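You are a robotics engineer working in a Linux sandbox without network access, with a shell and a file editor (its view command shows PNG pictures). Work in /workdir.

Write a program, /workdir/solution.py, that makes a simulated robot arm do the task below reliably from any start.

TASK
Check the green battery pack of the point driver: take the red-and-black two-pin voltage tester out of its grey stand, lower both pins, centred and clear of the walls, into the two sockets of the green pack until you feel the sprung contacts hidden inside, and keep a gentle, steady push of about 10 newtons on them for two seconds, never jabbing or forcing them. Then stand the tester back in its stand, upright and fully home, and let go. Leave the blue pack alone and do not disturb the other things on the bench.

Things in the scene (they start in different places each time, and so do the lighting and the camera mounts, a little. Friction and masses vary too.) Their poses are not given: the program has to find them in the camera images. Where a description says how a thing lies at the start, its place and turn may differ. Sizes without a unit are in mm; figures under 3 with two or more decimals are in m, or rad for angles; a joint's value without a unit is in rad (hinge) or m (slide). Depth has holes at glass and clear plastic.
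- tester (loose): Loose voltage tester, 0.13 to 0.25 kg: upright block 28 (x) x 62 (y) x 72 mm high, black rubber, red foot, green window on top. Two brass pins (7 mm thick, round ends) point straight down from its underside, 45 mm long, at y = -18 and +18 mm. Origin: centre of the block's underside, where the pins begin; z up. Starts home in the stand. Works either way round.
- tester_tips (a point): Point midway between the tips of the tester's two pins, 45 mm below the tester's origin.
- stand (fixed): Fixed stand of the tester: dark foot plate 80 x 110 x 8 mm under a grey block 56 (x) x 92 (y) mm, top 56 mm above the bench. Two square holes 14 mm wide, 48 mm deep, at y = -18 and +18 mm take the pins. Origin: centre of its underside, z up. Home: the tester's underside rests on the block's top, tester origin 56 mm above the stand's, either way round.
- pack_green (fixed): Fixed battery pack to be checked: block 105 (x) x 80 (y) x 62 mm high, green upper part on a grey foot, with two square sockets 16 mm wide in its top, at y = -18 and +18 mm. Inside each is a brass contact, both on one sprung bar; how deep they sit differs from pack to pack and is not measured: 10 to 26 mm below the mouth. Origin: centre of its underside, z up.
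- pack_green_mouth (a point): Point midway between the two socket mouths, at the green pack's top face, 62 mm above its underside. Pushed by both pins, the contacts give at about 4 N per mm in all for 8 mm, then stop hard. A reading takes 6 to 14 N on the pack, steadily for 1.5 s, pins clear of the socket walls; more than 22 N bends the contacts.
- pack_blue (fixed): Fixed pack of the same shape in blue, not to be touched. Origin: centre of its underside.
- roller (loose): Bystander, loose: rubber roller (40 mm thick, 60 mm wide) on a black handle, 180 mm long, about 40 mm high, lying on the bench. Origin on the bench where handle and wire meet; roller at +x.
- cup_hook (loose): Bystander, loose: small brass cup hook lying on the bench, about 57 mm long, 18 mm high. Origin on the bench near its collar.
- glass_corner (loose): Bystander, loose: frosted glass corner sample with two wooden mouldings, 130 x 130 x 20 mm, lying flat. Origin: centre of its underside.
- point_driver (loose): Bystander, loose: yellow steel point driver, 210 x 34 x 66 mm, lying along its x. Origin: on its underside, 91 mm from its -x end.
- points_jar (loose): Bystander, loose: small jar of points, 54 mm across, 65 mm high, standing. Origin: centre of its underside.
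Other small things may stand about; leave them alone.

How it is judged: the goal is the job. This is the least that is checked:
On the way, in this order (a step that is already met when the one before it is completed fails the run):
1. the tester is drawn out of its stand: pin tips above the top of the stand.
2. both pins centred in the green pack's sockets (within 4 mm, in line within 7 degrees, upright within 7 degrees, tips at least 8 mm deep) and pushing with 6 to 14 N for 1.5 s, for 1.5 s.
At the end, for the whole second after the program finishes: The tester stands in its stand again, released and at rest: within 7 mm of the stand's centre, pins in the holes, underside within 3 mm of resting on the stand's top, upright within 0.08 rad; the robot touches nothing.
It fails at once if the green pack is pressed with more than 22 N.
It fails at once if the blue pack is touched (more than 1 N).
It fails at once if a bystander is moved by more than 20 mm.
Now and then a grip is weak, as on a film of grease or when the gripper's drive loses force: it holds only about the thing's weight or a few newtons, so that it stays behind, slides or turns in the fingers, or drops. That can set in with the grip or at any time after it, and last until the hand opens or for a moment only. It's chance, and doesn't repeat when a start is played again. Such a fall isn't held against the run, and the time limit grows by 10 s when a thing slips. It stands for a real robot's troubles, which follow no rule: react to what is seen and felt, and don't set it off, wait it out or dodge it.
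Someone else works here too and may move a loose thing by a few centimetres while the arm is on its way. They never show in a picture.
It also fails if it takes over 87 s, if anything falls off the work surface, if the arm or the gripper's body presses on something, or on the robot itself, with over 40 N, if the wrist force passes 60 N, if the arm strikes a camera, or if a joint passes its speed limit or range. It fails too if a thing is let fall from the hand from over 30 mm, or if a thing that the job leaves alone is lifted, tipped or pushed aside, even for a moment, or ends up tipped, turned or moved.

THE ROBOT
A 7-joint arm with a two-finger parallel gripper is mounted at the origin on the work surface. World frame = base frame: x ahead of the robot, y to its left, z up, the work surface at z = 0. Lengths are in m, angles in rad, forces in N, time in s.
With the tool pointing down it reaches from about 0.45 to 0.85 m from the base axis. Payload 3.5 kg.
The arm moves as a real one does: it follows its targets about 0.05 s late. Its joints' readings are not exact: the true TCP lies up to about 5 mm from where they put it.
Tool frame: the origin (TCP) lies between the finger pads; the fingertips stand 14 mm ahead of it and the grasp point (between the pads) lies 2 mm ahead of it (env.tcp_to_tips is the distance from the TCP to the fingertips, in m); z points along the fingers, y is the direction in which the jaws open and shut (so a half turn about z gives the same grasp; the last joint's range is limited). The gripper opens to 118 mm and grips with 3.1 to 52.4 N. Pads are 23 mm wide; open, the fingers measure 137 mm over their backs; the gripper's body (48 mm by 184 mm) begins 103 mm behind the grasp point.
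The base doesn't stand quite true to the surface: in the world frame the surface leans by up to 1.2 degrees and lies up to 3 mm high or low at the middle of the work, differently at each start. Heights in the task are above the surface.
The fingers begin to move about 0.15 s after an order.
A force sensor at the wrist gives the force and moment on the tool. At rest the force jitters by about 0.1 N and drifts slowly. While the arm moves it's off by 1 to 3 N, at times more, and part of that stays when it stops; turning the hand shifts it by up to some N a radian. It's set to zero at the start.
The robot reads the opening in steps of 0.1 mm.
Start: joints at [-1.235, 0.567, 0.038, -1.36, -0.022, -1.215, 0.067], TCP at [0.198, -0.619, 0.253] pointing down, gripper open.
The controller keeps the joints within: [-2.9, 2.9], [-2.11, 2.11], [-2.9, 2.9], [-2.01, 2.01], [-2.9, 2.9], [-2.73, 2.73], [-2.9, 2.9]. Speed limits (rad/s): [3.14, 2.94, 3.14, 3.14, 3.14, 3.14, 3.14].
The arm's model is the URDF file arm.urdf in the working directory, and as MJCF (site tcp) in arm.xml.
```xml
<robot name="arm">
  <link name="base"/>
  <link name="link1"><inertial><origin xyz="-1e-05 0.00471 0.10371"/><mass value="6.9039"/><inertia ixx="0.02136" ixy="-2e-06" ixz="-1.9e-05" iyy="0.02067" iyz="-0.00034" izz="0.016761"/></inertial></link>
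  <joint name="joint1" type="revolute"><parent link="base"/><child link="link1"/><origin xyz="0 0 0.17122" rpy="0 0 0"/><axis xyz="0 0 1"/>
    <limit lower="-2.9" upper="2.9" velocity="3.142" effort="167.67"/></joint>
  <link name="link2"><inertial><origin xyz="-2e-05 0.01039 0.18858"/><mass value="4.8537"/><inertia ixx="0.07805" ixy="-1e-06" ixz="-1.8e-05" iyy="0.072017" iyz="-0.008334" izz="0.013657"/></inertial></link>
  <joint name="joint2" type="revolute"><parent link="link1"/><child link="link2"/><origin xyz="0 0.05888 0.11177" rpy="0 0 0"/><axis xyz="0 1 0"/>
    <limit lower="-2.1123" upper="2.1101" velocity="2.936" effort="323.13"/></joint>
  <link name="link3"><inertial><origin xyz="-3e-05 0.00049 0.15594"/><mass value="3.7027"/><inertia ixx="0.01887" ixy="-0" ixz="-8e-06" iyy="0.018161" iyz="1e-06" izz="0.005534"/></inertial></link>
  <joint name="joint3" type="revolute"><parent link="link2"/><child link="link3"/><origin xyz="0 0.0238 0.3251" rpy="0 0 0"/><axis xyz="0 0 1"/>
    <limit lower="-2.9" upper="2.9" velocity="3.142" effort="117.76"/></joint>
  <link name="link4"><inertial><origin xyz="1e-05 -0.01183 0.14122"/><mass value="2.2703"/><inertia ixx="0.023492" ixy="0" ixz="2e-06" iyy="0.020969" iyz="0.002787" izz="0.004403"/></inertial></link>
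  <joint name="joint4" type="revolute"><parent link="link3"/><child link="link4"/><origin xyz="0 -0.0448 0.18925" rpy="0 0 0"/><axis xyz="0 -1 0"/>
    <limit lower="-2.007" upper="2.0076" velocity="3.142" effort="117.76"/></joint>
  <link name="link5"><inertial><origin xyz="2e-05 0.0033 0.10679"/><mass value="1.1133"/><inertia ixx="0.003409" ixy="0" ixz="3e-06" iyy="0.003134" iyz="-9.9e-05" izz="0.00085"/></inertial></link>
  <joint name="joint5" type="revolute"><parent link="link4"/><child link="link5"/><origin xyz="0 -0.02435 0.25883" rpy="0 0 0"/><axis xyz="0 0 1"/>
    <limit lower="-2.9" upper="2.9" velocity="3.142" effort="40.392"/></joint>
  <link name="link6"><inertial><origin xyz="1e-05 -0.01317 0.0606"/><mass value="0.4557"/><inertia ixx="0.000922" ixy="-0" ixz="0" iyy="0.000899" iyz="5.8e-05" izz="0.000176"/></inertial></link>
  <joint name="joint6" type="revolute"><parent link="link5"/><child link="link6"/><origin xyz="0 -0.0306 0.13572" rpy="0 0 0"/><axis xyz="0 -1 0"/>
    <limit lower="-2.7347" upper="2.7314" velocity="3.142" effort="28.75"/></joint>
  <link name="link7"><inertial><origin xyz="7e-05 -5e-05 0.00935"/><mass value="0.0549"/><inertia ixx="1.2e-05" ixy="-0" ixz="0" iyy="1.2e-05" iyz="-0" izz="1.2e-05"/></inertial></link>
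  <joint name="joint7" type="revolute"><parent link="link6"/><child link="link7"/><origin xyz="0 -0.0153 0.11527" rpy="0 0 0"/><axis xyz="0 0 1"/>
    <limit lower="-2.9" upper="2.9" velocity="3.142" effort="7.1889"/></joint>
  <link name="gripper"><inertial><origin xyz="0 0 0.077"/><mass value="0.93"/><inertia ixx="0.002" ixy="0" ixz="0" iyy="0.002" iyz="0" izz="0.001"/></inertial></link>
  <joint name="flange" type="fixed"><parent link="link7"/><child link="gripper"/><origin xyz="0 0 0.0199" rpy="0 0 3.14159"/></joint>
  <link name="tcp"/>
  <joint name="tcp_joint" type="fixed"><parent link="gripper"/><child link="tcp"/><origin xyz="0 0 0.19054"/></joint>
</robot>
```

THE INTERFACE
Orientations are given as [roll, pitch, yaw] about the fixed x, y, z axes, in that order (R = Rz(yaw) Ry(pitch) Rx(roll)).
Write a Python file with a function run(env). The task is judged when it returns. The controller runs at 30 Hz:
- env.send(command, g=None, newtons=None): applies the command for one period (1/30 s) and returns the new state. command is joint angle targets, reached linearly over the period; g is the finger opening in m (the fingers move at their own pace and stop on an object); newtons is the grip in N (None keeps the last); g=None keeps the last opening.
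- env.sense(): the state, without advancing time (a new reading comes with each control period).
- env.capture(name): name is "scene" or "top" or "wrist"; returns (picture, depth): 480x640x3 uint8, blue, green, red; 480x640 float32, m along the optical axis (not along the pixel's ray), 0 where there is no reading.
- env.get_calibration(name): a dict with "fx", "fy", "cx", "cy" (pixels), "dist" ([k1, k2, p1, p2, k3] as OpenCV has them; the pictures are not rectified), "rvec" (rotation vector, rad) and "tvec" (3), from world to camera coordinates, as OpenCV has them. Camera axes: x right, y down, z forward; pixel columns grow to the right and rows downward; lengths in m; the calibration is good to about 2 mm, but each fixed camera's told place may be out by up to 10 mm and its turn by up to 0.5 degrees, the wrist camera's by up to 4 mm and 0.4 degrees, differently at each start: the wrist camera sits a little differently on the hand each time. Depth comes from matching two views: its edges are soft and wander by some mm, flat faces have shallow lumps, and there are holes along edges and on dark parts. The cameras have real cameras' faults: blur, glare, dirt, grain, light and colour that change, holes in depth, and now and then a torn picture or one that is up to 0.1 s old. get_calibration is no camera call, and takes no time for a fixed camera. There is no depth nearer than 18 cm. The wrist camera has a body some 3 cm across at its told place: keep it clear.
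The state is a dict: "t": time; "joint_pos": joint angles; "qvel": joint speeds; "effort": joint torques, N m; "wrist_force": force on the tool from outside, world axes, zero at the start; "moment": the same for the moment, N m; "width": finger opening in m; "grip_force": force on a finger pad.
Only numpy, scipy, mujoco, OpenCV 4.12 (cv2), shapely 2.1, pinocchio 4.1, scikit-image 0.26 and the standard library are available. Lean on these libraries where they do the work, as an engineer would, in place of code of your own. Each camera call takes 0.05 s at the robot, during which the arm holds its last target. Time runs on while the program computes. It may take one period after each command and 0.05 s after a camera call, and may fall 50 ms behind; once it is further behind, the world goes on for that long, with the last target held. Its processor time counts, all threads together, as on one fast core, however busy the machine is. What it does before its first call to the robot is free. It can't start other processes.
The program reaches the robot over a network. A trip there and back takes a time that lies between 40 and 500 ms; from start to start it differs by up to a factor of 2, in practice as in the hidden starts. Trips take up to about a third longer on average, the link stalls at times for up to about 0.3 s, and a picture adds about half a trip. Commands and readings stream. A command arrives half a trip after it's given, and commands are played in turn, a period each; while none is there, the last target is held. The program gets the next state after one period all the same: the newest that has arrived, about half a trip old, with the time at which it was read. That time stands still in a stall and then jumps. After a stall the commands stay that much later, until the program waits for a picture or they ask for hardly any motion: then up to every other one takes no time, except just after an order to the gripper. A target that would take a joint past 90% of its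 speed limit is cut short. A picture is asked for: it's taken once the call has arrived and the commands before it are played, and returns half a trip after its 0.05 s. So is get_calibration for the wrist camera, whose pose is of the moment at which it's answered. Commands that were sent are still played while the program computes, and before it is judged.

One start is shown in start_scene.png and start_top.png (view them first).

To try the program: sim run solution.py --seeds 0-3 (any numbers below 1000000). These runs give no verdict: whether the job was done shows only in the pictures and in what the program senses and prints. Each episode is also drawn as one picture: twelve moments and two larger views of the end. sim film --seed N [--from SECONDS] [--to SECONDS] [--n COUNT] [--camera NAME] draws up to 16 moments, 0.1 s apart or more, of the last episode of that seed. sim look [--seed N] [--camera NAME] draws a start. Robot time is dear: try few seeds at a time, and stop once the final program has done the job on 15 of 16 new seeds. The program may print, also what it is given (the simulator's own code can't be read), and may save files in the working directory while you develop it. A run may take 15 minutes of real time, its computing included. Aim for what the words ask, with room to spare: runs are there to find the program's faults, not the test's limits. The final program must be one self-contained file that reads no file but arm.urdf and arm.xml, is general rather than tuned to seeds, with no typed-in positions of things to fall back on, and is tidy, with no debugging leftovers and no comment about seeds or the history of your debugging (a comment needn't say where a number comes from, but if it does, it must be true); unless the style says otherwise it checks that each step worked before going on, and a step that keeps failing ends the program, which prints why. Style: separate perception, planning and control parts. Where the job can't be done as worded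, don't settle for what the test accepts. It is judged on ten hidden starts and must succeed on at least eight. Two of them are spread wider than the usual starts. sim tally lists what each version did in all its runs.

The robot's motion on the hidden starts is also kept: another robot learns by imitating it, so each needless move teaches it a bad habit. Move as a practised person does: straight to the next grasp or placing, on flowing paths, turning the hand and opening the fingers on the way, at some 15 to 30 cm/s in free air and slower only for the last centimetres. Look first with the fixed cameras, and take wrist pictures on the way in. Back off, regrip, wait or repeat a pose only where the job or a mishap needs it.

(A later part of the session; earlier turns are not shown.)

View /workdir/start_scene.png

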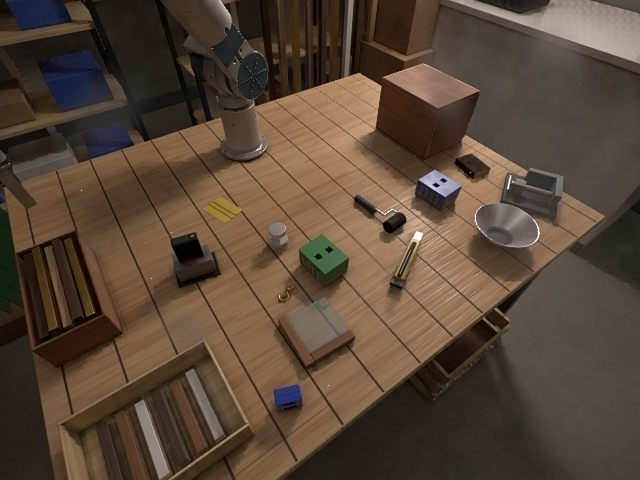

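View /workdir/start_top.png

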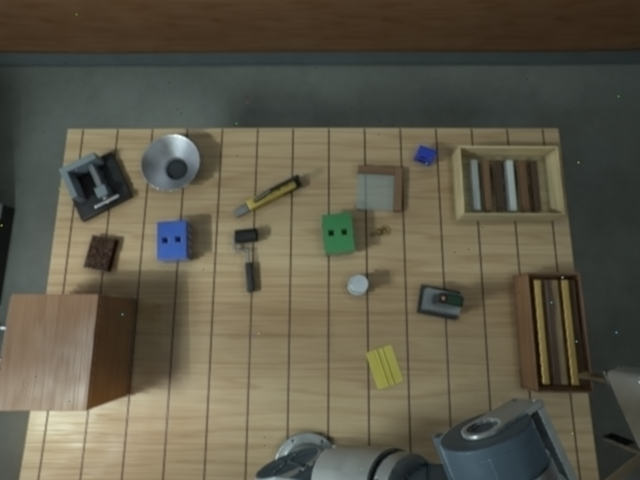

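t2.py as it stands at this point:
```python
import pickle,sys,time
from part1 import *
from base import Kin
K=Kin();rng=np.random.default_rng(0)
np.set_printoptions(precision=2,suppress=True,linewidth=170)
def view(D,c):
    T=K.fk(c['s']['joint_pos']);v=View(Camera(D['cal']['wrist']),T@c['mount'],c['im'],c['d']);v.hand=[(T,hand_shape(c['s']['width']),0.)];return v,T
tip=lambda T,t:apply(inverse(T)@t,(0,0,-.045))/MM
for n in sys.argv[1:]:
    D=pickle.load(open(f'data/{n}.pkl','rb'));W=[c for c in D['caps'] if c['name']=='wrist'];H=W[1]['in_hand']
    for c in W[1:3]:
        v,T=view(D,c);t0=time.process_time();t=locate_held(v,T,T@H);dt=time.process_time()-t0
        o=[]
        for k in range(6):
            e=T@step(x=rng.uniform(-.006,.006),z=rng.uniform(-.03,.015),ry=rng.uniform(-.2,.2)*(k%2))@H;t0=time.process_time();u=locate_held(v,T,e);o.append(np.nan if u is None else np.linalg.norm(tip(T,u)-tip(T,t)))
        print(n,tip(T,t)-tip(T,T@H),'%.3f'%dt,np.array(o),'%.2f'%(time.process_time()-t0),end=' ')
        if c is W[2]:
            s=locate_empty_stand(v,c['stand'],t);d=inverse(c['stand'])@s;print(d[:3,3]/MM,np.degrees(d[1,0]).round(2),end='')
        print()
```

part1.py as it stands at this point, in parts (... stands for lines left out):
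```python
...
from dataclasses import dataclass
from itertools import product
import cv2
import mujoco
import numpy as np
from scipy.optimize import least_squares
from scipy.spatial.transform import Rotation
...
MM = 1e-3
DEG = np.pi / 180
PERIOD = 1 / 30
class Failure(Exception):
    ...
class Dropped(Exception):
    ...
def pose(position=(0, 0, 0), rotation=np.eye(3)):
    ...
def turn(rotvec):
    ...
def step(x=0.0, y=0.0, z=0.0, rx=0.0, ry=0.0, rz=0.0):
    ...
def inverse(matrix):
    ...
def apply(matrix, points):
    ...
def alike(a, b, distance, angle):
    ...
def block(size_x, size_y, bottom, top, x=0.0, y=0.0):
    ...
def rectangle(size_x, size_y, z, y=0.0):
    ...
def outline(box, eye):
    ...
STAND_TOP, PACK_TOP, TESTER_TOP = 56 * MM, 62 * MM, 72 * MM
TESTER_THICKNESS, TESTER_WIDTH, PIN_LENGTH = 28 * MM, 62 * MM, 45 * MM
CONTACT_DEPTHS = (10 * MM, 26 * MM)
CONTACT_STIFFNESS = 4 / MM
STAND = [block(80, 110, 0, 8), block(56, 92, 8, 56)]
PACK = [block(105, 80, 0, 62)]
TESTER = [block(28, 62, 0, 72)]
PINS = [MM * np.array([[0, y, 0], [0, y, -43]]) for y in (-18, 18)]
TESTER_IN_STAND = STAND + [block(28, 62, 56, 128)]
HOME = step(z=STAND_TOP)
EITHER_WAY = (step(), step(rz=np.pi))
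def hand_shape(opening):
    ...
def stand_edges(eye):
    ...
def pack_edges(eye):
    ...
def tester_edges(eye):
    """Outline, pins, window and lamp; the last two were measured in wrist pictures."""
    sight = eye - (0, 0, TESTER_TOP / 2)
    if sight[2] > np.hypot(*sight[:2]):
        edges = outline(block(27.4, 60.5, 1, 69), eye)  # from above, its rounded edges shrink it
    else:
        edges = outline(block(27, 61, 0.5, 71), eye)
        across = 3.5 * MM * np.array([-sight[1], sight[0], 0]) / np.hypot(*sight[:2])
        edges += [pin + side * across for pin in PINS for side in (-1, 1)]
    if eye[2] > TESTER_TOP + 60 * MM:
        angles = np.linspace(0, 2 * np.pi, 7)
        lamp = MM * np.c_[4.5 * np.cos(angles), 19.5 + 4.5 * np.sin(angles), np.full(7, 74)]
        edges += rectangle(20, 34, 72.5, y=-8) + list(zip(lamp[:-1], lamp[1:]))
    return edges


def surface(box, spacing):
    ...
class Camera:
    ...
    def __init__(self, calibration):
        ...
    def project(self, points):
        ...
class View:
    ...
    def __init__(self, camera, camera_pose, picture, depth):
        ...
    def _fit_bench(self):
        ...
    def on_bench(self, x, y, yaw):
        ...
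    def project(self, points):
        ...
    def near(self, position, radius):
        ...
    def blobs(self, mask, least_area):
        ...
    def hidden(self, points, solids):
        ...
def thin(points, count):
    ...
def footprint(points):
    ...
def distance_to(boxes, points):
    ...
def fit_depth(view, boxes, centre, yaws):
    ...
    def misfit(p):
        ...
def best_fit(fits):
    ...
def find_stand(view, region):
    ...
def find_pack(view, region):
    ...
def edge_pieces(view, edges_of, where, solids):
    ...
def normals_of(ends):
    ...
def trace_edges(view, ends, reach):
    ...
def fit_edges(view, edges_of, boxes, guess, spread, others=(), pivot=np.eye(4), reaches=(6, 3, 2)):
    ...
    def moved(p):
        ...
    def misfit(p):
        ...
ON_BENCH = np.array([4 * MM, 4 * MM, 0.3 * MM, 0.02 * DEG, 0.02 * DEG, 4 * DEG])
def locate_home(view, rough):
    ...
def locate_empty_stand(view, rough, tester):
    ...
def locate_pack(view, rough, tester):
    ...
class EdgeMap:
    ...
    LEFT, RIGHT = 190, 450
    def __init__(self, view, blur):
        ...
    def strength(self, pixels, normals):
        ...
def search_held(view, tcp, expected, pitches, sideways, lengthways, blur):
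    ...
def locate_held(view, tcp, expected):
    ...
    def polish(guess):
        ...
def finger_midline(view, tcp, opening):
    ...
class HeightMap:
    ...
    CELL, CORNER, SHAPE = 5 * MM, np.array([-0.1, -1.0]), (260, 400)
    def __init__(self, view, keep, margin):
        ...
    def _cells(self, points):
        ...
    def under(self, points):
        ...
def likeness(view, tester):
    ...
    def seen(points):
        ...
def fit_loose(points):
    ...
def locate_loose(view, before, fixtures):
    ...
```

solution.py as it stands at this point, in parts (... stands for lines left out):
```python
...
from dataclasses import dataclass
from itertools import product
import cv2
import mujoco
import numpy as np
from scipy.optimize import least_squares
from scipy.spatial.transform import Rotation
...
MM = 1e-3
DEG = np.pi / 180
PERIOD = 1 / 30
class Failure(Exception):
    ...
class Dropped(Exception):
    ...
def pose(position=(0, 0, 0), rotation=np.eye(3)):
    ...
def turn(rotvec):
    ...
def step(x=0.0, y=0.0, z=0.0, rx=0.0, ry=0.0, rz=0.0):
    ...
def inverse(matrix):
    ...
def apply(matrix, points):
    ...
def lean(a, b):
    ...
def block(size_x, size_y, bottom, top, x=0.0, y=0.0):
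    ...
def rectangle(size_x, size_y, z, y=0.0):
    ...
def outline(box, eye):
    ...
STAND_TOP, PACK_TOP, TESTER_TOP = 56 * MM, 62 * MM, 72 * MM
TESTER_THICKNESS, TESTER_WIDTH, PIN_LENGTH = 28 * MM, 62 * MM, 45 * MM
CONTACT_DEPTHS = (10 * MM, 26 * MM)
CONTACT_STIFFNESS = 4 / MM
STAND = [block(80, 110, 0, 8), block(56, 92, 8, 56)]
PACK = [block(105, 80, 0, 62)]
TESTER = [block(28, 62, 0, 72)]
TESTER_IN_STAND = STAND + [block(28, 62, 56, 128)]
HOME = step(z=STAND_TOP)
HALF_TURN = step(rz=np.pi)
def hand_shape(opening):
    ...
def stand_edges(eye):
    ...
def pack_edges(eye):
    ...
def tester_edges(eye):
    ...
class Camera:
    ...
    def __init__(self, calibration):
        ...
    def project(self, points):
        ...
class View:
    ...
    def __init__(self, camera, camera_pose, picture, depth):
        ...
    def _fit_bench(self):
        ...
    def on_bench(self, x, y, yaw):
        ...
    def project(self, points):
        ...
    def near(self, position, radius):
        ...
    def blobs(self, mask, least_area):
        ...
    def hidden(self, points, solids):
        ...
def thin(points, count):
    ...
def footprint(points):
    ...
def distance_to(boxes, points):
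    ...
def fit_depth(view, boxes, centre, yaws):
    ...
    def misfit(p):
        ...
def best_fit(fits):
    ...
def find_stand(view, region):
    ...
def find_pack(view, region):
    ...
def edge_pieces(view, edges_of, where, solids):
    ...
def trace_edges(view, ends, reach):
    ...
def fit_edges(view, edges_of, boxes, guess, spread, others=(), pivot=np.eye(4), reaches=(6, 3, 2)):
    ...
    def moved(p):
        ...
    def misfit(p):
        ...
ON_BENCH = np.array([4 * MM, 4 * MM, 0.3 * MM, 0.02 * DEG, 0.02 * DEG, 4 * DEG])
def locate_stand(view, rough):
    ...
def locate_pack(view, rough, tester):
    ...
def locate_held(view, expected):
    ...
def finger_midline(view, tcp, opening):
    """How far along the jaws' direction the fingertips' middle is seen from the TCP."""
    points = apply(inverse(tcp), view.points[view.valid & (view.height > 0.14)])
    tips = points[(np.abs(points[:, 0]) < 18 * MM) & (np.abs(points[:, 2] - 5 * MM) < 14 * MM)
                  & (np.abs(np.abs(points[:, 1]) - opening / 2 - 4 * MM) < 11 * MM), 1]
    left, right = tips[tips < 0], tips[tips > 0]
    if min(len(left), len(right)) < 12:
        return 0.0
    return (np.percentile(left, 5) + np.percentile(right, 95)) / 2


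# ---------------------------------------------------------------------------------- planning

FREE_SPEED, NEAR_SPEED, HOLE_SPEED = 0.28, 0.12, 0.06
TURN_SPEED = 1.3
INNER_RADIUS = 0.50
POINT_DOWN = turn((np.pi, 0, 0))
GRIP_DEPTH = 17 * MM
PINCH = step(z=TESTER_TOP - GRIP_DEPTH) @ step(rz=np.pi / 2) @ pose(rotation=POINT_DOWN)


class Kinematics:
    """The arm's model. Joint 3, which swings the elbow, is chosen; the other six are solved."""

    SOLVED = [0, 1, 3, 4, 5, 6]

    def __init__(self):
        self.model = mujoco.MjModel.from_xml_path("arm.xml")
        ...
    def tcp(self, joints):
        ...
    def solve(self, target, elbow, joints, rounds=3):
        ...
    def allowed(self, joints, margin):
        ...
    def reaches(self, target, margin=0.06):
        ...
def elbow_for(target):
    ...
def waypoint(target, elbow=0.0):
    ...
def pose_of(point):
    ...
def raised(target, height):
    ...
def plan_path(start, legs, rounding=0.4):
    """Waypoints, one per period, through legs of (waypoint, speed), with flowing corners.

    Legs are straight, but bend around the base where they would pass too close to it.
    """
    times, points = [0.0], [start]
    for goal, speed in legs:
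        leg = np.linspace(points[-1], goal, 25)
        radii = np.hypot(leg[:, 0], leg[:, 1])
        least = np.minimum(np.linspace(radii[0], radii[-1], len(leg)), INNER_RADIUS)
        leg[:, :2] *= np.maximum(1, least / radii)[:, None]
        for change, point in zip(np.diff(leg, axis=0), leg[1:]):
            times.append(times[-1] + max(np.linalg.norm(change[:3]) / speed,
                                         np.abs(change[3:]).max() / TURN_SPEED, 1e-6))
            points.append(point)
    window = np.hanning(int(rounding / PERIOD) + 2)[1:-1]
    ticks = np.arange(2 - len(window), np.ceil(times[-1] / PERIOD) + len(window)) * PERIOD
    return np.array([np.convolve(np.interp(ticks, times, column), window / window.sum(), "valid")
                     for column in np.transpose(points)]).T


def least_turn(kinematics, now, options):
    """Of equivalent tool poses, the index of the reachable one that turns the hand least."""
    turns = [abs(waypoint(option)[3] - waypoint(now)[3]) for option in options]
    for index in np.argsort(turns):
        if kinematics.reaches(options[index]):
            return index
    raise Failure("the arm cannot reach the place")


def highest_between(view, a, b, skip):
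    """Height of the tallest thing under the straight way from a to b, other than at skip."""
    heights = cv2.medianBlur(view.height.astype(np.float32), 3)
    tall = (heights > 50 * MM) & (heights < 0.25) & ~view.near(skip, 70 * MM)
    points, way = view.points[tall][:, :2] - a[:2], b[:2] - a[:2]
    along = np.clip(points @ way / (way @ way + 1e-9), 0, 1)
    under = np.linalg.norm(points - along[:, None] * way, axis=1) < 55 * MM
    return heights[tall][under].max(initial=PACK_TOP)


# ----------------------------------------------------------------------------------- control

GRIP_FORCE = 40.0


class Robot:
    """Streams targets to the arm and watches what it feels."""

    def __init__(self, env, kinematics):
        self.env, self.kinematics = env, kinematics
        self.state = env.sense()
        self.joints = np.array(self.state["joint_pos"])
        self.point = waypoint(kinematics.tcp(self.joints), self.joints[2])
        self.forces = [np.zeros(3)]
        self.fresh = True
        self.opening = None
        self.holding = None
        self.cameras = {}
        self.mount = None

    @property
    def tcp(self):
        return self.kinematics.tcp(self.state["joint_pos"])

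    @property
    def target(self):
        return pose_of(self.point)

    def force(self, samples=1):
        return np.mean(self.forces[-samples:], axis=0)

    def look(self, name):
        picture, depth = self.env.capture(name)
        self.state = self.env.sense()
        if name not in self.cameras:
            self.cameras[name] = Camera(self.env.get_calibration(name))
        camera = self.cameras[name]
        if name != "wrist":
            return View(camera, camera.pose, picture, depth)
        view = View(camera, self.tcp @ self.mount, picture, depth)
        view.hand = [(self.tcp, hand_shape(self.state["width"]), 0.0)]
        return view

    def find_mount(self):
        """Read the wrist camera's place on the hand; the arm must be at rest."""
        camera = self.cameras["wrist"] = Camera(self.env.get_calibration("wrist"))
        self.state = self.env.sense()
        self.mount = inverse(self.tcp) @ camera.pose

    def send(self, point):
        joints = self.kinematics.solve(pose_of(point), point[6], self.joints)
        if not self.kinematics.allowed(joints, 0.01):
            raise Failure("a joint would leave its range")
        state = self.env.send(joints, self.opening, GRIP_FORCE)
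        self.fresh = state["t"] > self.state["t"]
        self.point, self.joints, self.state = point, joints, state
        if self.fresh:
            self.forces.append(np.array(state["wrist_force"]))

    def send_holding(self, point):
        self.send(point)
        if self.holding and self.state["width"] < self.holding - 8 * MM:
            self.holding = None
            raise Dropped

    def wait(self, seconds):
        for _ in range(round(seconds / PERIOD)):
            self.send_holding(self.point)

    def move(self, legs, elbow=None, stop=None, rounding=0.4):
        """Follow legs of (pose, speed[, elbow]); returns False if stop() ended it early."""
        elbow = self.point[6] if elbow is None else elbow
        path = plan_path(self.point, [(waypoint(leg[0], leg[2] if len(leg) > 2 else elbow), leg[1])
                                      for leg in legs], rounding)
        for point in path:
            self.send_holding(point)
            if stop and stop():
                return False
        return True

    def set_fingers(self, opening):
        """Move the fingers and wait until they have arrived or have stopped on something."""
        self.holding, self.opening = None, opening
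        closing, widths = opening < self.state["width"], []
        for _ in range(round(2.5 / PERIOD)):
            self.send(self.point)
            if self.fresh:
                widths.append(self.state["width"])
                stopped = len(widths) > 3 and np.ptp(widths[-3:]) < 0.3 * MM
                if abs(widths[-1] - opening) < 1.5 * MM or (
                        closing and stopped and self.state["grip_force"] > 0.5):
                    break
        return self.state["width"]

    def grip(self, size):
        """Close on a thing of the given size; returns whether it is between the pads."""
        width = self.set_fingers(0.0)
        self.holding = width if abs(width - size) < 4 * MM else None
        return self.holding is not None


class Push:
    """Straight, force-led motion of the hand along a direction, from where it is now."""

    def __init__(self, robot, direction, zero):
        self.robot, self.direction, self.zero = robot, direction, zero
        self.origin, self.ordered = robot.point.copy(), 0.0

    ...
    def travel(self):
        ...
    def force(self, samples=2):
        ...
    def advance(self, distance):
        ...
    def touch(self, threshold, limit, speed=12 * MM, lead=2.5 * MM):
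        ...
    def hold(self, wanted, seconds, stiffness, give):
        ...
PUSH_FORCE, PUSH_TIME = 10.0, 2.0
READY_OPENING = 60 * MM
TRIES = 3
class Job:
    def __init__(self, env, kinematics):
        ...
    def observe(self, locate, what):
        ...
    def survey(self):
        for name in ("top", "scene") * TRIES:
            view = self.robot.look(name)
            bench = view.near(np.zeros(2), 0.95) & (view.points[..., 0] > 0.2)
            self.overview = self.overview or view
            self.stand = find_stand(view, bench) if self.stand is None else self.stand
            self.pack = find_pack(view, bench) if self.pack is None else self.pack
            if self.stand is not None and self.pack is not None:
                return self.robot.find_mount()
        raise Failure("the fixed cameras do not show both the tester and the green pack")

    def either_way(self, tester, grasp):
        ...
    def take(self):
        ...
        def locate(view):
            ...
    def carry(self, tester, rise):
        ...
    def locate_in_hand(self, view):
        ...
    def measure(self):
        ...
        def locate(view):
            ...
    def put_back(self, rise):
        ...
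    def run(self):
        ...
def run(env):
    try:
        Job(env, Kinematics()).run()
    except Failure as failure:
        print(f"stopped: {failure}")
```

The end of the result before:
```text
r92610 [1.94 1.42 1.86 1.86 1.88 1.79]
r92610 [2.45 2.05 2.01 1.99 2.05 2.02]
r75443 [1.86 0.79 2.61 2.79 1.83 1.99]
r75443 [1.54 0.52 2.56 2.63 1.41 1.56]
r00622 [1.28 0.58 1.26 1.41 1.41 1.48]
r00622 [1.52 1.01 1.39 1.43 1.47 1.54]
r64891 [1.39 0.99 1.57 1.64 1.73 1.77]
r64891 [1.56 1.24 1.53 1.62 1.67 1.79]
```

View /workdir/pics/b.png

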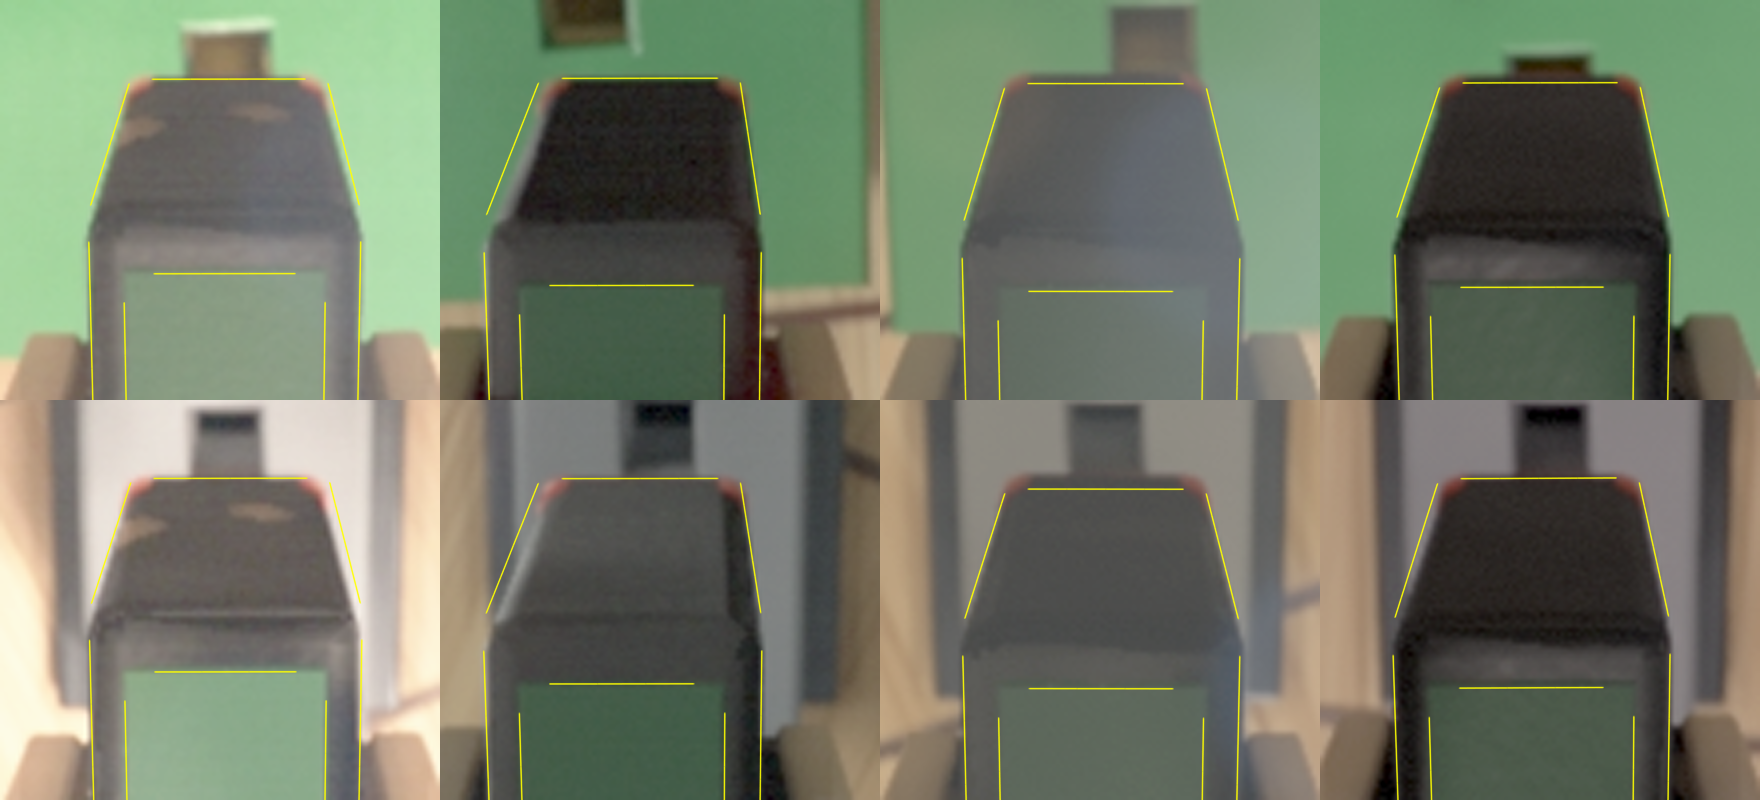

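```bash
cd /workdir; python - <<'E'
s=open('part1.py').read()
s=s.replace('''        edges = outline(block(27.4, 60.5, 1, 69), eye)  # from above, its rounded edges shrink it
''','''        # Seen from above, the rounding shrinks the block and makes its upright edges unreliable.
        edges = [(a, b) for a, b in outline(block(27.4, 60.5, 1, 69), eye) if a[2] == b[2]]
''')
open('part1.py','w').write(s)
E
OMP_NUM_THREADS=1 python t2.py r92610 r75443 r00622 r64891
cat > part2.py <<'E'


# ---------------------------------------------------------------------------------- planning

FREE_SPEED, NEAR_SPEED, HOLE_SPEED, ENTRY_SPEED = 0.28, 0.15, 0.07, 0.03
TURN_SPEED = 1.3
INNER_RADIUS = 0.50
SHOULDER_HEIGHT, WRIST_TO_TCP = 0.283, 0.326
HOVER = 40 * MM
POINT_DOWN = step(rx=np.pi)
PINCH = step(z=TESTER_TOP - 17 * MM, rz=np.pi / 2) @ POINT_DOWN


class Kinematics:
    """The arm's model. Joint 3, which swings the elbow, is chosen; the other six are solved."""

    SOLVED = [0, 1, 3, 4, 5, 6]

    def __init__(self):
        self.model = mujoco.MjModel.from_xml_path("arm.xml")
        self.data = mujoco.MjData(self.model)

    def tcp(self, joints):
        self.data.qpos[:] = joints
        mujoco.mj_kinematics(self.model, self.data)
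        return pose(self.data.site_xpos[0], self.data.site_xmat[0].reshape(3, 3))

    def solve(self, point, joints, rounds=3):
        """Joint angles for a waypoint, near the given ones; None if it is out of reach."""
        target, joints, jacobian = pose_of(point), joints.copy(), np.zeros((6, 7))
        joints[2] = point[6]
        for _ in range(rounds):
            now = self.tcp(joints)
            mujoco.mj_comPos(self.model, self.data)
            mujoco.mj_jacSite(self.model, self.data, jacobian[:3], jacobian[3:], 0)
            error = np.r_[target[:3, 3] - now[:3, 3],
                          cv2.Rodrigues(target[:3, :3] @ now[:3, :3].T)[0].ravel()]
            j = jacobian[:, self.SOLVED]
            change = j.T @ np.linalg.solve(j @ j.T + 1e-6 * np.eye(6), error)
            joints[self.SOLVED] += change / max(1, np.abs(change).max() / 0.5)
        inside = np.all(np.abs(joints) < np.abs(self.model.jnt_range).min(1) - 0.01)
        return joints if inside and np.abs(error).max() < 1e-3 else None

    def has_room(self, joints):
        return joints is not None and np.all(
            np.abs(joints) < np.abs(self.model.jnt_range).min(1) - 0.05)

    def reaches(self, target):
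        point = waypoint(target)
        bearing = np.arctan2(point[1], point[0])
        start = np.array([bearing, 0.5, 0, -1.6, 0, -1.0, bearing - point[3]])
        return self.has_room(self.solve(point, start, rounds=12))

    def follows(self, path, joints):
        """Whether the whole path keeps the joints inside their ranges and well below top speed."""
        for point in path[::2]:
            before, joints = joints, self.solve(point, joints, rounds=4)
            if not self.has_room(joints) or np.abs(joints - before).max() > 2.2 * 2 * PERIOD:
                return False
        return True


def elbow_for(target):
    """Swinging the elbow out keeps joint 4 inside its range when the wrist is near the shoulder."""
    wrist = apply(target, (0, 0, -WRIST_TO_TCP)) - (0, 0, SHOULDER_HEIGHT)
    return -np.clip((0.545 - np.linalg.norm(wrist)) / 0.095, 0, 1.45)


def waypoint(target, elbow=None):
    """A tool pose as (x, y, z, yaw, pitch, roll, elbow), its yaw within joint 7's turn."""
    yaw, pitch, roll = Rotation.from_matrix((target @ POINT_DOWN)[:3, :3]).as_euler("ZYX")
    bearing = np.arctan2(target[1, 3], target[0, 3])
    yaw = bearing + (yaw - bearing + np.pi) % (2 * np.pi) - np.pi
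    return np.r_[target[:3, 3], yaw, pitch, roll, elbow_for(target) if elbow is None else elbow]


def pose_of(point):
    return pose(point[:3], Rotation.from_euler("ZYX", point[3:6]).as_matrix()) @ POINT_DOWN


def shifted(point, offset):
    return point + np.r_[offset, np.zeros(4)]


def plan_path(start, legs, rounding=0.4):
    """Waypoints, one per period, through legs of (waypoint, speed), with flowing corners.

    Legs are straight, but bend around the base where they would pass too close to it.
    """
    times, points = [0.0], [start]
    for goal, speed in legs:
        leg = np.linspace(points[-1], goal, 25)
        radii = np.hypot(leg[:, 0], leg[:, 1])
        least = np.minimum(np.linspace(radii[0], radii[-1], len(leg)), INNER_RADIUS)
        leg[:, :2] *= np.maximum(1, least / radii)[:, None]
        for change, point in zip(np.diff(leg, axis=0), leg[1:]):
            times.append(times[-1] + max(np.linalg.norm(change[:3]) / speed,
                                         np.abs(change[3:]).max() / TURN_SPEED, 1e-6))
            points.append(point)
    window = np.hanning(int(rounding / PERIOD) + 2)[1:-1]
    ticks = np.arange(2 - len(window), np.ceil(times[-1] / PERIOD) + len(window)) * PERIOD
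    return np.array([np.convolve(np.interp(ticks, times, column), window / window.sum(), "valid")
                     for column in np.transpose(points)]).T


def handier_way(kinematics, now, tester, grasp):
    """Waypoint for the tester at a pose or at its half turn: the one that turns the hand less."""
    options = [tester @ way @ grasp for way in EITHER_WAY]
    for option in sorted(options, key=lambda option: abs(waypoint(option)[3] - now[3])):
        if kinematics.reaches(option):
            return waypoint(option)
    raise Failure("the arm cannot reach the place")


def carry_legs(start, goal, in_hand, heights):
    """Straight out along the pins if they stand, up clear of all things, and across to goal."""
    tester = pose_of(start) @ in_hand
    standing = tester[2, 2] > 0.7
    out = tester[:3, 2] if standing else np.array([0, 0, 1.0])
    tallest = max(heights.under(np.linspace(start, goal, 100)).max(), PACK_TOP)
    level = tallest + HOVER + np.linalg.norm(apply(in_hand, (0, 0, -PIN_LENGTH)))
    clear = shifted(start, out * 45 * MM)
    up = shifted(clear, (0, 0, max(level - clear[2], goal[2] - clear[2], 0)))
    over = shifted(goal, (0, 0, max(level - goal[2] - 20 * MM, 0)))
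    return [(shifted(start, out * 10 * MM), HOLE_SPEED), (clear, NEAR_SPEED), (up, FREE_SPEED),
            (over, FREE_SPEED), (goal, FREE_SPEED)]


def reach_legs(start, grasp):
    """Across to a place behind the grasp, and in along the fingers."""
    back = -pose_of(grasp)[:3, 2]
    behind = shifted(grasp, back * 60 * MM)
    over = shifted(behind, (0, 0, max(0.16 - behind[2], 0)))
    return [(over, FREE_SPEED), (behind, NEAR_SPEED), (shifted(grasp, back * 12 * MM), HOLE_SPEED),
            (grasp, ENTRY_SPEED)]


def hand_points(opening):
    """Points on the hand, its camera and the wrist, in the tool frame."""
    boxes = hand_shape(opening) + [block(50, 50, -197, -147, x=78), block(100, 100, -380, -160)]
    return np.vstack([surface(box, spacing * MM) for box, spacing in zip(boxes, (8, 8, 16, 25, 30))])


def plan_rescue(kinematics, joints, start, tester, stand, here, everywhere, bench):
    """A grasp on the fallen tester with which the arm can also stand it in its stand.

    The hand leans about the jaws' axis; the lean is shared between picking up and putting down.
    Returns the waypoints of grasp and home, and the size between the pads.
    """
    def clearance(tool, points, maps):
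        points = apply(tool, points)
        height = points @ (*-bench[:2], 1) - bench[2]
        return (height - np.max([heights.under(points) for heights in maps], axis=0)).min()

    options = []
    for size, jaws in ((TESTER_THICKNESS, step(rz=np.pi / 2)), (TESTER_WIDTH, step())):
        points = hand_points(size + 24 * MM)
        for tilt, way in product(np.arange(-75, 76, 7.5) * DEG, EITHER_WAY):
            for back in np.array([6, 10, 14, 18]) * MM:
                grasp = step(z=TESTER_TOP / 2) @ jaws @ way @ POINT_DOWN @ step(ry=tilt) @ step(z=-back)
                tool = tester @ grasp
                lean = np.arccos(np.clip(-tool[2, 2], -1, 1))
                if lean < 65 * DEG and all(
                        clearance(tool @ step(z=-d), points, [here]) > 4 * MM
                        and clearance(tool @ step(z=-d), points[points[:, 2] < -0.1], [everywhere]) > 5 * MM
                        for d in (0, 30 * MM)):
                    options += [(lean ** 2 + tilt ** 2 + 10 * back, size, grasp, home, points)
                                for home in (stand @ HOME @ way_ @ grasp for way_ in EITHER_WAY)]
                    break
    for _, size, grasp, home, points in sorted(options, key=lambda option: option[0]):
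        if (clearance(home, points[points[:, 2] < -0.1], [everywhere]) > 10 * MM
                and kinematics.reaches(home) and kinematics.reaches(tester @ grasp)):
            pick, put = waypoint(tester @ grasp), waypoint(home)
            above = shifted(put, stand[:3, 2] * (PIN_LENGTH + HOVER))
            legs = (reach_legs(start, pick) + carry_legs(pick, above, inverse(grasp), everywhere)
                    + [(put, NEAR_SPEED)])
            if kinematics.follows(plan_path(start, legs), joints):
                return pick, put, size
    return None


# ----------------------------------------------------------------------------------- control

GRIP_FORCE = 28.0
FRICTION_LAG = np.array([3.5, 6, 6, 7.5, 6, 6.5, 0]) * 1e-3
CATCH_UP_TIME = 0.2


class Robot:
    """Streams targets to the arm and watches what it feels."""

    def __init__(self, env, kinematics):
        self.env, self.kinematics = env, kinematics
        self.state = env.sense()
        self.joints = np.array(self.state["joint_pos"])
        self.point = waypoint(kinematics.tcp(self.joints), self.joints[2])
        self.senses, self.boost = np.zeros(7), np.zeros(7)
        self.forces, self.fresh = [np.zeros(3)], True
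        self.opening = self.held_width = None
        self.cameras, self.mount = {}, None

    @property
    def tcp(self):
        return self.kinematics.tcp(self.state["joint_pos"])

    def force(self, samples):
        return np.mean(self.forces[-samples:], axis=0)

    def look(self, name):
        picture, depth = self.env.capture(name)
        self.state = self.env.sense()
        if name not in self.cameras:
            self.cameras[name] = Camera(self.env.get_calibration(name))
        camera = self.cameras[name]
        if name != "wrist":
            return View(camera, camera.pose, picture, depth)
        view = View(camera, self.tcp @ self.mount, picture, depth)
        view.hand = [(self.tcp, hand_shape(self.state["width"]), 0.0)]
        return view

    def find_mount(self):
        """Read the wrist camera's place on the hand; the arm must be at rest."""
        camera = self.cameras["wrist"] = Camera(self.env.get_calibration("wrist"))
        self.state = self.env.sense()
        self.mount = inverse(self.tcp) @ camera.pose

    def send(self, point, help_friction=False):
        """One period. A joint that reverses sticks for a moment; a fading boost makes up for it."""
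        joints = self.kinematics.solve(point, self.joints)
        if joints is None:
            raise Failure("the path leaves the arm's reach")
        senses = np.clip(self.senses + (joints - self.joints) / 1e-3, -0.5, 0.5)
        self.boost *= 1 - PERIOD / CATCH_UP_TIME
        if help_friction:
            self.boost += FRICTION_LAG * (senses - self.senses)
        state = self.env.send(joints + self.boost, self.opening, GRIP_FORCE)
        self.fresh = state["t"] > self.state["t"]
        self.point, self.joints, self.senses, self.state = point, joints, senses, state
        if self.fresh:
            self.forces.append(np.array(state["wrist_force"]))
        if self.held_width and state["width"] < self.held_width - 10 * MM:
            self.held_width = None
            raise Dropped

    def wait(self, seconds):
        for _ in range(round(seconds / PERIOD)):
            self.send(self.point)

    def move(self, legs, rounding=0.4, until=None):
        """Follow legs of (waypoint, speed); returns False if until() ended the move early."""
        for point in plan_path(self.point, legs, rounding):
            pace = point - self.point
            try:
                self.send(point, help_friction=True)
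            except Dropped:
                for share in (0.8, 0.6, 0.4, 0.2):
                    self.send(shifted(self.point, (*share * pace[:2], max(share * pace[2], 0))))
                raise
            if until and until():
                return False
        return True

    def move_guarded(self, legs, rounding=0.3, hand_over=None):
        """Like move, but on meeting something it eases off and returns False.

        It ends early, still in motion, once hand_over() is true.
        """
        def bumped():
            return np.linalg.norm(self.force(2) - zero) > 7.0

        zero = self.force(3)
        self.move(legs, rounding, lambda: bumped() or (hand_over and hand_over()))
        if not bumped():
            return True
        self.ease_off()
        return False

    def ease_off(self):
        """Take back the lead of the target over the hand."""
        self.move([(shifted(self.point, self.tcp[:3, 3] - self.point[:3]), NEAR_SPEED)], rounding=0.07)

    def set_fingers(self, opening):
        """Move the fingers and wait until they have arrived or have stopped on something."""
        self.held_width, self.opening = None, opening
        closing, widths = opening < self.state["width"], []
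        for _ in range(round(2.5 / PERIOD)):
            self.send(self.point)
            if self.fresh:
                widths.append(self.state["width"])
                stopped = len(widths) > 3 and np.ptp(widths[-3:]) < 0.3 * MM
                if abs(widths[-1] - opening) < 1.5 * MM or (
                        closing and stopped and self.state["grip_force"] > 0.5):
                    break
        return self.state["width"]

    def grip(self, size):
        """Close on a thing of the given size; returns whether it is between the pads."""
        width = self.set_fingers(0.0)
        self.held_width = width if abs(width - size) < 4 * MM else None
        return self.held_width is not None


class Push:
    """Straight, force-led motion of the hand along a direction, from where it is now."""

    def __init__(self, robot, direction, zero=None):
        self.robot, self.direction = robot, direction
        self.zero = robot.force(6) if zero is None else zero
        self.origin, self.ordered = robot.point, 0.0

    @property
    def travel(self):
        return (self.robot.tcp[:3, 3] - self.origin[:3]) @ self.direction

    @property
    def force(self):
        return (self.zero - self.robot.force(2)) @ self.direction

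    def advance(self, distance):
        self.ordered += distance
        self.robot.send(shifted(self.origin, self.direction * self.ordered))

    def touch(self, limit, speed, lead):
        """Creep on until something is felt (True) or the travel is used up (False).

        The target never runs more than lead ahead of the last reading, whatever the link's delay.
        The force is measured from its level a moment ago, which takes out the sensor's drift.
        """
        first = len(self.robot.forces)
        for _ in range(round((4 * limit / speed + 2) / PERIOD)):
            earlier = self.robot.forces[first:-8][-15:]
            if len(earlier) >= 5:
                self.zero = np.median(earlier, axis=0)
            if self.force > 2.0:
                return True
            if self.travel > limit:
                break
            self.advance(np.clip(self.travel + lead - self.ordered, 0, speed * PERIOD))
        return False

    def hold(self, wanted, seconds, stiffness):
        """Press on a spring with a steady force; returns the forces felt, or None if it gave way."""
        furthest, held = self.travel + wanted / stiffness + 3 * MM, []
        for _ in range(round((seconds + 6) / PERIOD)):
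            force = self.force
            if self.robot.fresh:
                steady = abs(force - wanted) < (2.5 if held else 1.0)
                held = held + [(self.robot.state["t"], force)] if steady else []
            if held and held[-1][0] - held[0][0] >= seconds:
                return np.array(held)[:, 1]
            if self.travel > furthest:
                break
            allowed = self.travel + (wanted + 5 - force) / stiffness - self.ordered
            change = min(2.0 * PERIOD * (wanted - force) / stiffness, max(allowed, 0))
            self.advance(change if self.robot.fresh else 0.0)
        return None


# --------------------------------------------------------------------------------------- job

PUSH_FORCE, PUSH_TIME = 10.0, 2.0
LOOK_OPENING, GRASP_OPENING = 60 * MM, 50 * MM
LOOK_HEIGHT = 70 * MM
TRIES = 3


class Job:
    def __init__(self, env, kinematics):
        self.kinematics, self.robot = kinematics, Robot(env, kinematics)
        self.stand = self.pack = self.in_hand = self.heights = self.before = None
        self.settled = self.measured = False

    def run(self):
        self.survey()
        next_step, mishaps = self.take, 0
        while next_step:
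            try:
                next_step = next_step()
            except Dropped:
                print("the tester slipped out of the fingers")
                next_step = self.fetch
            mishaps += next_step == self.fetch
            if mishaps > TRIES + 1:
                raise Failure("the tester keeps getting away")
        print("done: reading taken, tester home")

    def observe(self, locate, tries=TRIES):
        """Take wrist pictures until locate finds what it looks for; None if it never does."""
        self.robot.wait(0.1)
        for _ in range(tries):
            found = locate(self.robot.look("wrist"))
            if found is not None:
                return found
            self.robot.wait(PERIOD)
        return None

    def survey(self):
        """Find the stand and the green pack with the fixed cameras."""
        views = []
        while self.stand is None or self.pack is None:
            if len(views) == 2 * TRIES:
                raise Failure("the fixed cameras do not show both the tester and the green pack")
            view = self.robot.look(("top", "scene")[len(views) % 2])
            bench = view.near(np.zeros(2), 0.95) & (view.points[..., 0] > 0.2)
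            self.stand = find_stand(view, bench) if self.stand is None else self.stand
            self.pack = find_pack(view, bench) if self.pack is None else self.pack
            views.append(view)
        others = ~views[0].near(self.stand[:3, 3], 70 * MM)
        self.before = HeightMap(views[0], others, 15 * MM)
        self.heights = HeightMap(views[0], others, 30 * MM)
        self.robot.find_mount()

    def aim(self, tester, grasp):
        return handier_way(self.kinematics, self.robot.point, tester, grasp)

    def line_up(self, tester):
        """Waypoint that puts the held tester at a nearby pose, with the arm's posture kept."""
        options = [waypoint(tester @ way @ inverse(self.in_hand), self.robot.point[6])
                   for way in EITHER_WAY]
        return max(options, key=lambda option: np.sum(pose_of(option)[:3, :3] * self.robot.tcp[:3, :3]))

    def look_at_home(self, view):
        """The tester, if it is home. The fingertips in the picture true up the camera's mount."""
        robot, found = self.robot, locate_home(view, self.stand)
        if found is None:
            return None
        offset = finger_midline(view, robot.tcp, robot.state["width"])
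        robot.mount = step(y=-offset) @ robot.mount
        stand, tester = (pose(-offset * robot.tcp[:3, 1]) @ where for where in found)
        if not self.settled:  # the fixed camera errs about as much at the pack as at the stand
            self.pack = pose(stand[:3, 3] - self.stand[:3, 3]) @ self.pack
        self.stand, self.settled = stand, True
        return tester

    def look_in_hand(self, view):
        tester = locate_held(view, self.robot.tcp, self.robot.tcp @ self.in_hand)
        if tester is not None:
            self.in_hand = inverse(self.robot.tcp) @ tester
        return tester

    def look_at_pack(self, view):
        tester = self.look_in_hand(view)
        return None if tester is None else locate_pack(view, self.pack, tester)

    def look_at_stand(self, view):
        tester = self.look_in_hand(view)
        return None if tester is None else locate_empty_stand(view, self.stand, tester)

    def take(self):
        """Grasp the tester in its stand."""
        robot = self.robot
        robot.opening = LOOK_OPENING
        above = shifted(self.aim(self.stand @ HOME, PINCH), (0, 0, LOOK_HEIGHT))
        robot.move([(above, FREE_SPEED)], rounding=0.6)
        tester = self.observe(self.look_at_home)
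        if tester is None:
            return self.fetch
        self.in_hand, up = inverse(PINCH), tester[:3, 2]
        grasp = self.line_up(tester)
        robot.opening = GRASP_OPENING
        if not robot.move_guarded([(shifted(grasp, up * 42 * MM), NEAR_SPEED),
                                   (shifted(grasp, up * 10 * MM), NEAR_SPEED), (grasp, HOLE_SPEED)], 0.4):
            return self.fetch
        if not robot.grip(TESTER_THICKNESS):
            return self.fetch
        self.in_hand = inverse(robot.tcp) @ tester
        return self.measure

    def carry(self, goal):
        self.robot.move(carry_legs(self.robot.point, goal, self.in_hand, self.heights), rounding=0.5)

    def measure(self):
        """Bring the pins into the green pack's sockets and take the reading."""
        robot, at_mouth = self.robot, step(z=PACK_TOP + PIN_LENGTH)
        self.carry(shifted(self.aim(self.pack @ at_mouth, inverse(self.in_hand)), (0, 0, HOVER)))
        for attempt in range(TRIES):
            expected, pack = self.in_hand, self.observe(self.look_at_pack)
            if pack is None:
                print("the wrist camera cannot make out the tester and the green pack")
                break
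            self.pack, up = pack, pack[:3, 2]
            entry = self.line_up(pack @ at_mouth)
            wary = attempt > 0 or not alike(expected, self.in_hand, 6 * MM, 3 * DEG)
            if self.feel_contacts(entry, up, wary) and self.press(up):
                self.measured = True
                break
            if attempt < TRIES - 1:
                robot.move([(shifted(entry, up * HOVER), HOLE_SPEED)])
        return self.bring_back

    def feel_contacts(self, entry, up, wary):
        """Lower the pins until they meet the contacts. After a slip the rim is passed more slowly."""
        def depth(position):
            return (entry[:3] - position) @ up

        robot = self.robot
        legs = [(shifted(entry, up * 20 * MM), NEAR_SPEED), (shifted(entry, up * 10 * MM), HOLE_SPEED),
                (shifted(entry, up * 4 * MM), ENTRY_SPEED), (shifted(entry, -up * 5 * MM), 0.015)]
        if not robot.move_guarded(legs, hand_over=lambda: depth(robot.point[:3]) > -2.5 * MM):
            return False
        self.push = Push(robot, -up)
        at_rim = wary and self.push.touch(7 * MM, 4 * MM, 1 * MM)
        touched = at_rim or self.push.touch(CONTACT_DEPTHS[1] + 9 * MM, 13 * MM, 2.5 * MM)
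        reached = depth(robot.tcp[:3, 3])
        if touched and reached > CONTACT_DEPTHS[0] - 3 * MM:
            print(f"contacts felt {reached / MM:.0f} mm down")
            return True
        print("the pins met something too early" if touched else "no contacts were felt")
        robot.ease_off()
        return False

    def press(self, up):
        """Keep up the push. If the tester slides in the fingers, grip anew where it stands."""
        robot, push = self.robot, self.push
        tester = robot.tcp @ self.in_hand
        for attempt in range(1, TRIES + 1):
            forces = push.hold(PUSH_FORCE, PUSH_TIME, CONTACT_STIFFNESS)
            if forces is not None:
                print(f"pushed for {PUSH_TIME:.0f} s with {forces.min():.1f} to {forces.max():.1f} N")
                return True
            print("the tester slides in the fingers; gripping anew")
            robot.set_fingers(TESTER_THICKNESS + attempt * 7 * MM)
            self.in_hand = min((inverse(way @ PINCH) for way in EITHER_WAY),
                               key=lambda option: np.abs(option - self.in_hand).sum())
            robot.move([(self.line_up(tester), HOLE_SPEED)], rounding=0.2)
            if not robot.grip(TESTER_THICKNESS):
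                raise Dropped
            push = Push(robot, -up, push.zero)
        return False

    def bring_back(self):
        home = self.aim(self.stand @ HOME, inverse(self.in_hand))
        self.carry(shifted(home, self.stand[:3, 2] * (PIN_LENGTH + HOVER)))
        self.seat()
        if self.observe(self.look_at_home) is None:
            return self.fetch
        if not self.measured:
            raise Failure("no reading could be taken; the tester is back in its stand")
        return None

    def seat(self):
        """From above the stand: lower the tester until it is felt to rest, let go, and rise clear."""
        robot = self.robot
        for _ in range(TRIES):
            stand = self.observe(self.look_at_stand)
            stand = self.stand if stand is None else stand
            home, up = self.line_up(stand @ HOME), stand[:3, 2]
            if self.lower_home(home, up):
                break
            self.observe(self.look_in_hand)
            if abs(apply(inverse(stand @ HOME) @ robot.tcp, self.in_hand[:3, 3])[2]) < 6 * MM:
                break  # it had only slid in the fingers
            print("the tester did not go home; trying again")
            robot.move([(shifted(home, up * (PIN_LENGTH + HOVER)), HOLE_SPEED)])
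        else:
            raise Failure("the tester does not go into its stand")
        robot.set_fingers(robot.held_width + 22 * MM)
        robot.opening = max(robot.opening, LOOK_OPENING)
        robot.move([(shifted(robot.point, -robot.tcp[:3, 2] * LOOK_HEIGHT), NEAR_SPEED)])

    def lower_home(self, home, up):
        def height(position):
            return (position - home[:3]) @ up

        robot = self.robot
        legs = [(shifted(home, up * level * MM), speed) for level, speed in (
            (65, NEAR_SPEED), (50, HOLE_SPEED), (42, ENTRY_SPEED), (8, HOLE_SPEED), (3.5, ENTRY_SPEED), (-2, 0.01))]
        if not robot.move_guarded(legs, hand_over=lambda: height(robot.point[:3]) < 2 * MM):
            return False
        touched = Push(robot, -up).touch(7 * MM, 6 * MM, 1.2 * MM)
        robot.ease_off()
        return touched and abs(height(robot.tcp[:3, 3])) < 4 * MM

    def fetch(self):
        """Find the tester after a mishap, and stand it in its stand if it is not there."""
        robot = self.robot
        robot.opening = max(LOOK_OPENING, robot.state["width"] + 10 * MM)
        tester, view = self.search()
        if alike(step(z=-STAND_TOP) @ inverse(self.stand) @ tester, step(), 12 * MM, np.pi):
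            return None if self.measured else self.take
        body = distance_to(TESTER + [block(8, 44, -45, 0)], apply(inverse(tester), view.points.reshape(-1, 3)))
        others = (body.reshape(view.valid.shape) > 7 * MM) & (view.height > 4 * MM) & (view.height < 0.17)
        plan = plan_rescue(self.kinematics, robot.joints, robot.point, tester, self.stand,
                           HeightMap(view, others, 0), self.before, view.bench)
        if plan is None:
            raise Failure("the tester lies where the hand cannot pick it up and stand it upright")
        pick, put, size = plan
        print("picking the tester up")
        robot.opening = size + 24 * MM
        legs = reach_legs(robot.point, pick)
        robot.move(legs[:2])
        robot.move_guarded(legs[2:])
        if not robot.grip(size):
            return self.fetch
        self.in_hand = inverse(robot.tcp) @ tester
        self.carry(shifted(put, self.stand[:3, 2] * (PIN_LENGTH + HOVER)))
        self.seat()
        robot.move([(shifted(robot.point, (0, 0, 40 * MM)), NEAR_SPEED)])
        return self.take

    def search(self):
        """Look down from above the place where the tester was lost, then from around it."""
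        def locate(view):
            tester = locate_loose(view, self.before, [(self.stand, STAND, 0.0), (self.pack, PACK, 0.0)])
            return None if tester is None else (tester, view)

        robot, lost = self.robot, self.robot.tcp[:2, 3]
        for offset in ((0, 0), (0, 0.15), (0, -0.15), (0.15, 0)):
            above = step(*lost + offset, 0.22, rz=robot.point[3]) @ POINT_DOWN
            robot.move([(shifted(robot.point, (0, 0, max(0.18 - robot.point[2], 0))), NEAR_SPEED),
                        (waypoint(above), FREE_SPEED)])
            found = self.observe(locate, tries=2)
            if found is not None:
                return found
        raise Failure("the tester cannot be found")


def run(env):
    try:
        Job(env, Kinematics()).run()
    except Failure as failure:
        print(f"stopped: {failure}")
E
cat > mk.sh <<'E'
cat part1.py part2.py > solution.py; cat solution.py wrap.py > dev.py
E
sh mk.sh; sim run dev.py --seeds 4-9
```

```text
r92610 [-1.49 -0.1   2.12] 0.157 [0.08 0.39 0.01 0.69 0.53 1.03] 0.36 
r92610 [-1.65 -0.03  0.74] 0.040 [0.22 2.38 0.15 0.3  0.13 0.25] 0.26 [-0.05 -0.1  -0.17] -0.13
r75443 [-0.32 -0.68  0.63] 0.043 [0.63 0.18 0.28 0.05 0.53 0.09] 0.31 
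r75443 [-0.22 -0.69 -0.08] 0.030 [0.11 0.19 0.18 0.14 0.09 0.16] 0.26 [0.35 0.25 0.41] -0.24
r00622 [ 0.75 -0.14 -1.91] 0.030 [0.18 0.71 0.38 0.38 0.02 0.44] 0.28 
r00622 [ 0.52 -0.17 -2.02] 0.030 [0.22 0.05 0.11 0.18 0.03 0.1 ] 0.30 [-0.6   0.45  1.35] -0.1
r64891 [ 0.48 -0.01  0.05] 0.035 [0.81 0.41 0.18 5.04 0.18 5.06] 0.28 
r64891 [ 0.26  0.   -0.24] 0.028 [0.15 0.16 0.05 0.33 0.1  0.03] 0.26 [-0.14  0.02  0.31] -0.44
seed 4: ran (18.92 s, 0.08 s of it while the program computed)
  peaks (forces smoothed over 0.04 s; joint_speed as a share of its limit): {'wrist_N': 9.23, 'joint_speed': 0.27}
  printed:
    contacts felt 13 mm down
    pushed for 2 s with 9.1 to 10.0 N
    done: reading taken, tester home
    log r50673
seed 5: ran (23.32 s, 0.3 s of it while the program computed)
  peaks (forces smoothed over 0.04 s; joint_speed as a share of its limit): {'wrist_N': 9.43, 'joint_speed': 0.22}
  printed:
    contacts felt 19 mm down
    pushed for 2 s with 9.5 to 10.2 N
    done: reading taken, tester home
    log r92024
seed 6: ran (21.59 s, 0.34 s of it while the program computed)
  peaks (forces smoothed over 0.04 s; joint_speed as a share of its limit): {'wrist_N': 8.53, 'joint_speed': 0.22}
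  printed:
    contacts felt 13 mm down
    pushed for 2 s with 9.3 to 9.9 N
    done: reading taken, tester home
    log r00241
seed 7: ran (23.67 s, 0.36 s of it while the program computed)
  peaks (forces smoothed over 0.04 s; joint_speed as a share of its limit): {'wrist_N': 7.69, 'joint_speed': 0.25}
  printed:
    contacts felt 13 mm down
    pushed for 2 s with 9.2 to 10.1 N
    done: reading taken, tester home
    log r35439
seed 8: ran (21.97 s, 0.15 s of it while the program computed)
  peaks (forces smoothed over 0.04 s; joint_speed as a share of its limit): {'wrist_N': 8.39, 'joint_speed': 0.23}
  printed:
    contacts felt 17 mm down
    pushed for 2 s with 9.2 to 10.5 N
    done: reading taken, tester home
    log r61966
seed 9: ran (22.04 s, 0.29 s of it while the program computed)
  peaks (forces smoothed over 0.04 s; joint_speed as a share of its limit): {'wrist_N': 8.37, 'joint_speed': 0.2}
  printed:
    contacts felt 21 mm down
    pushed for 2 s with 9.3 to 9.9 N
    done: reading taken, tester home
    log r55840
seed 4 drawn, picture: /workdir/pics/film_21_4.png
seed 5 drawn, picture: /workdir/pics/film_21_5.png
seed 6 drawn, picture: /workdir/pics/film_21_6.png
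seed 7 drawn, picture: /workdir/pics/film_21_7.png
seed 8 drawn, picture: /workdir/pics/film_21_8.png
seed 9 drawn, picture: /workdir/pics/film_21_9.png
6 run
```

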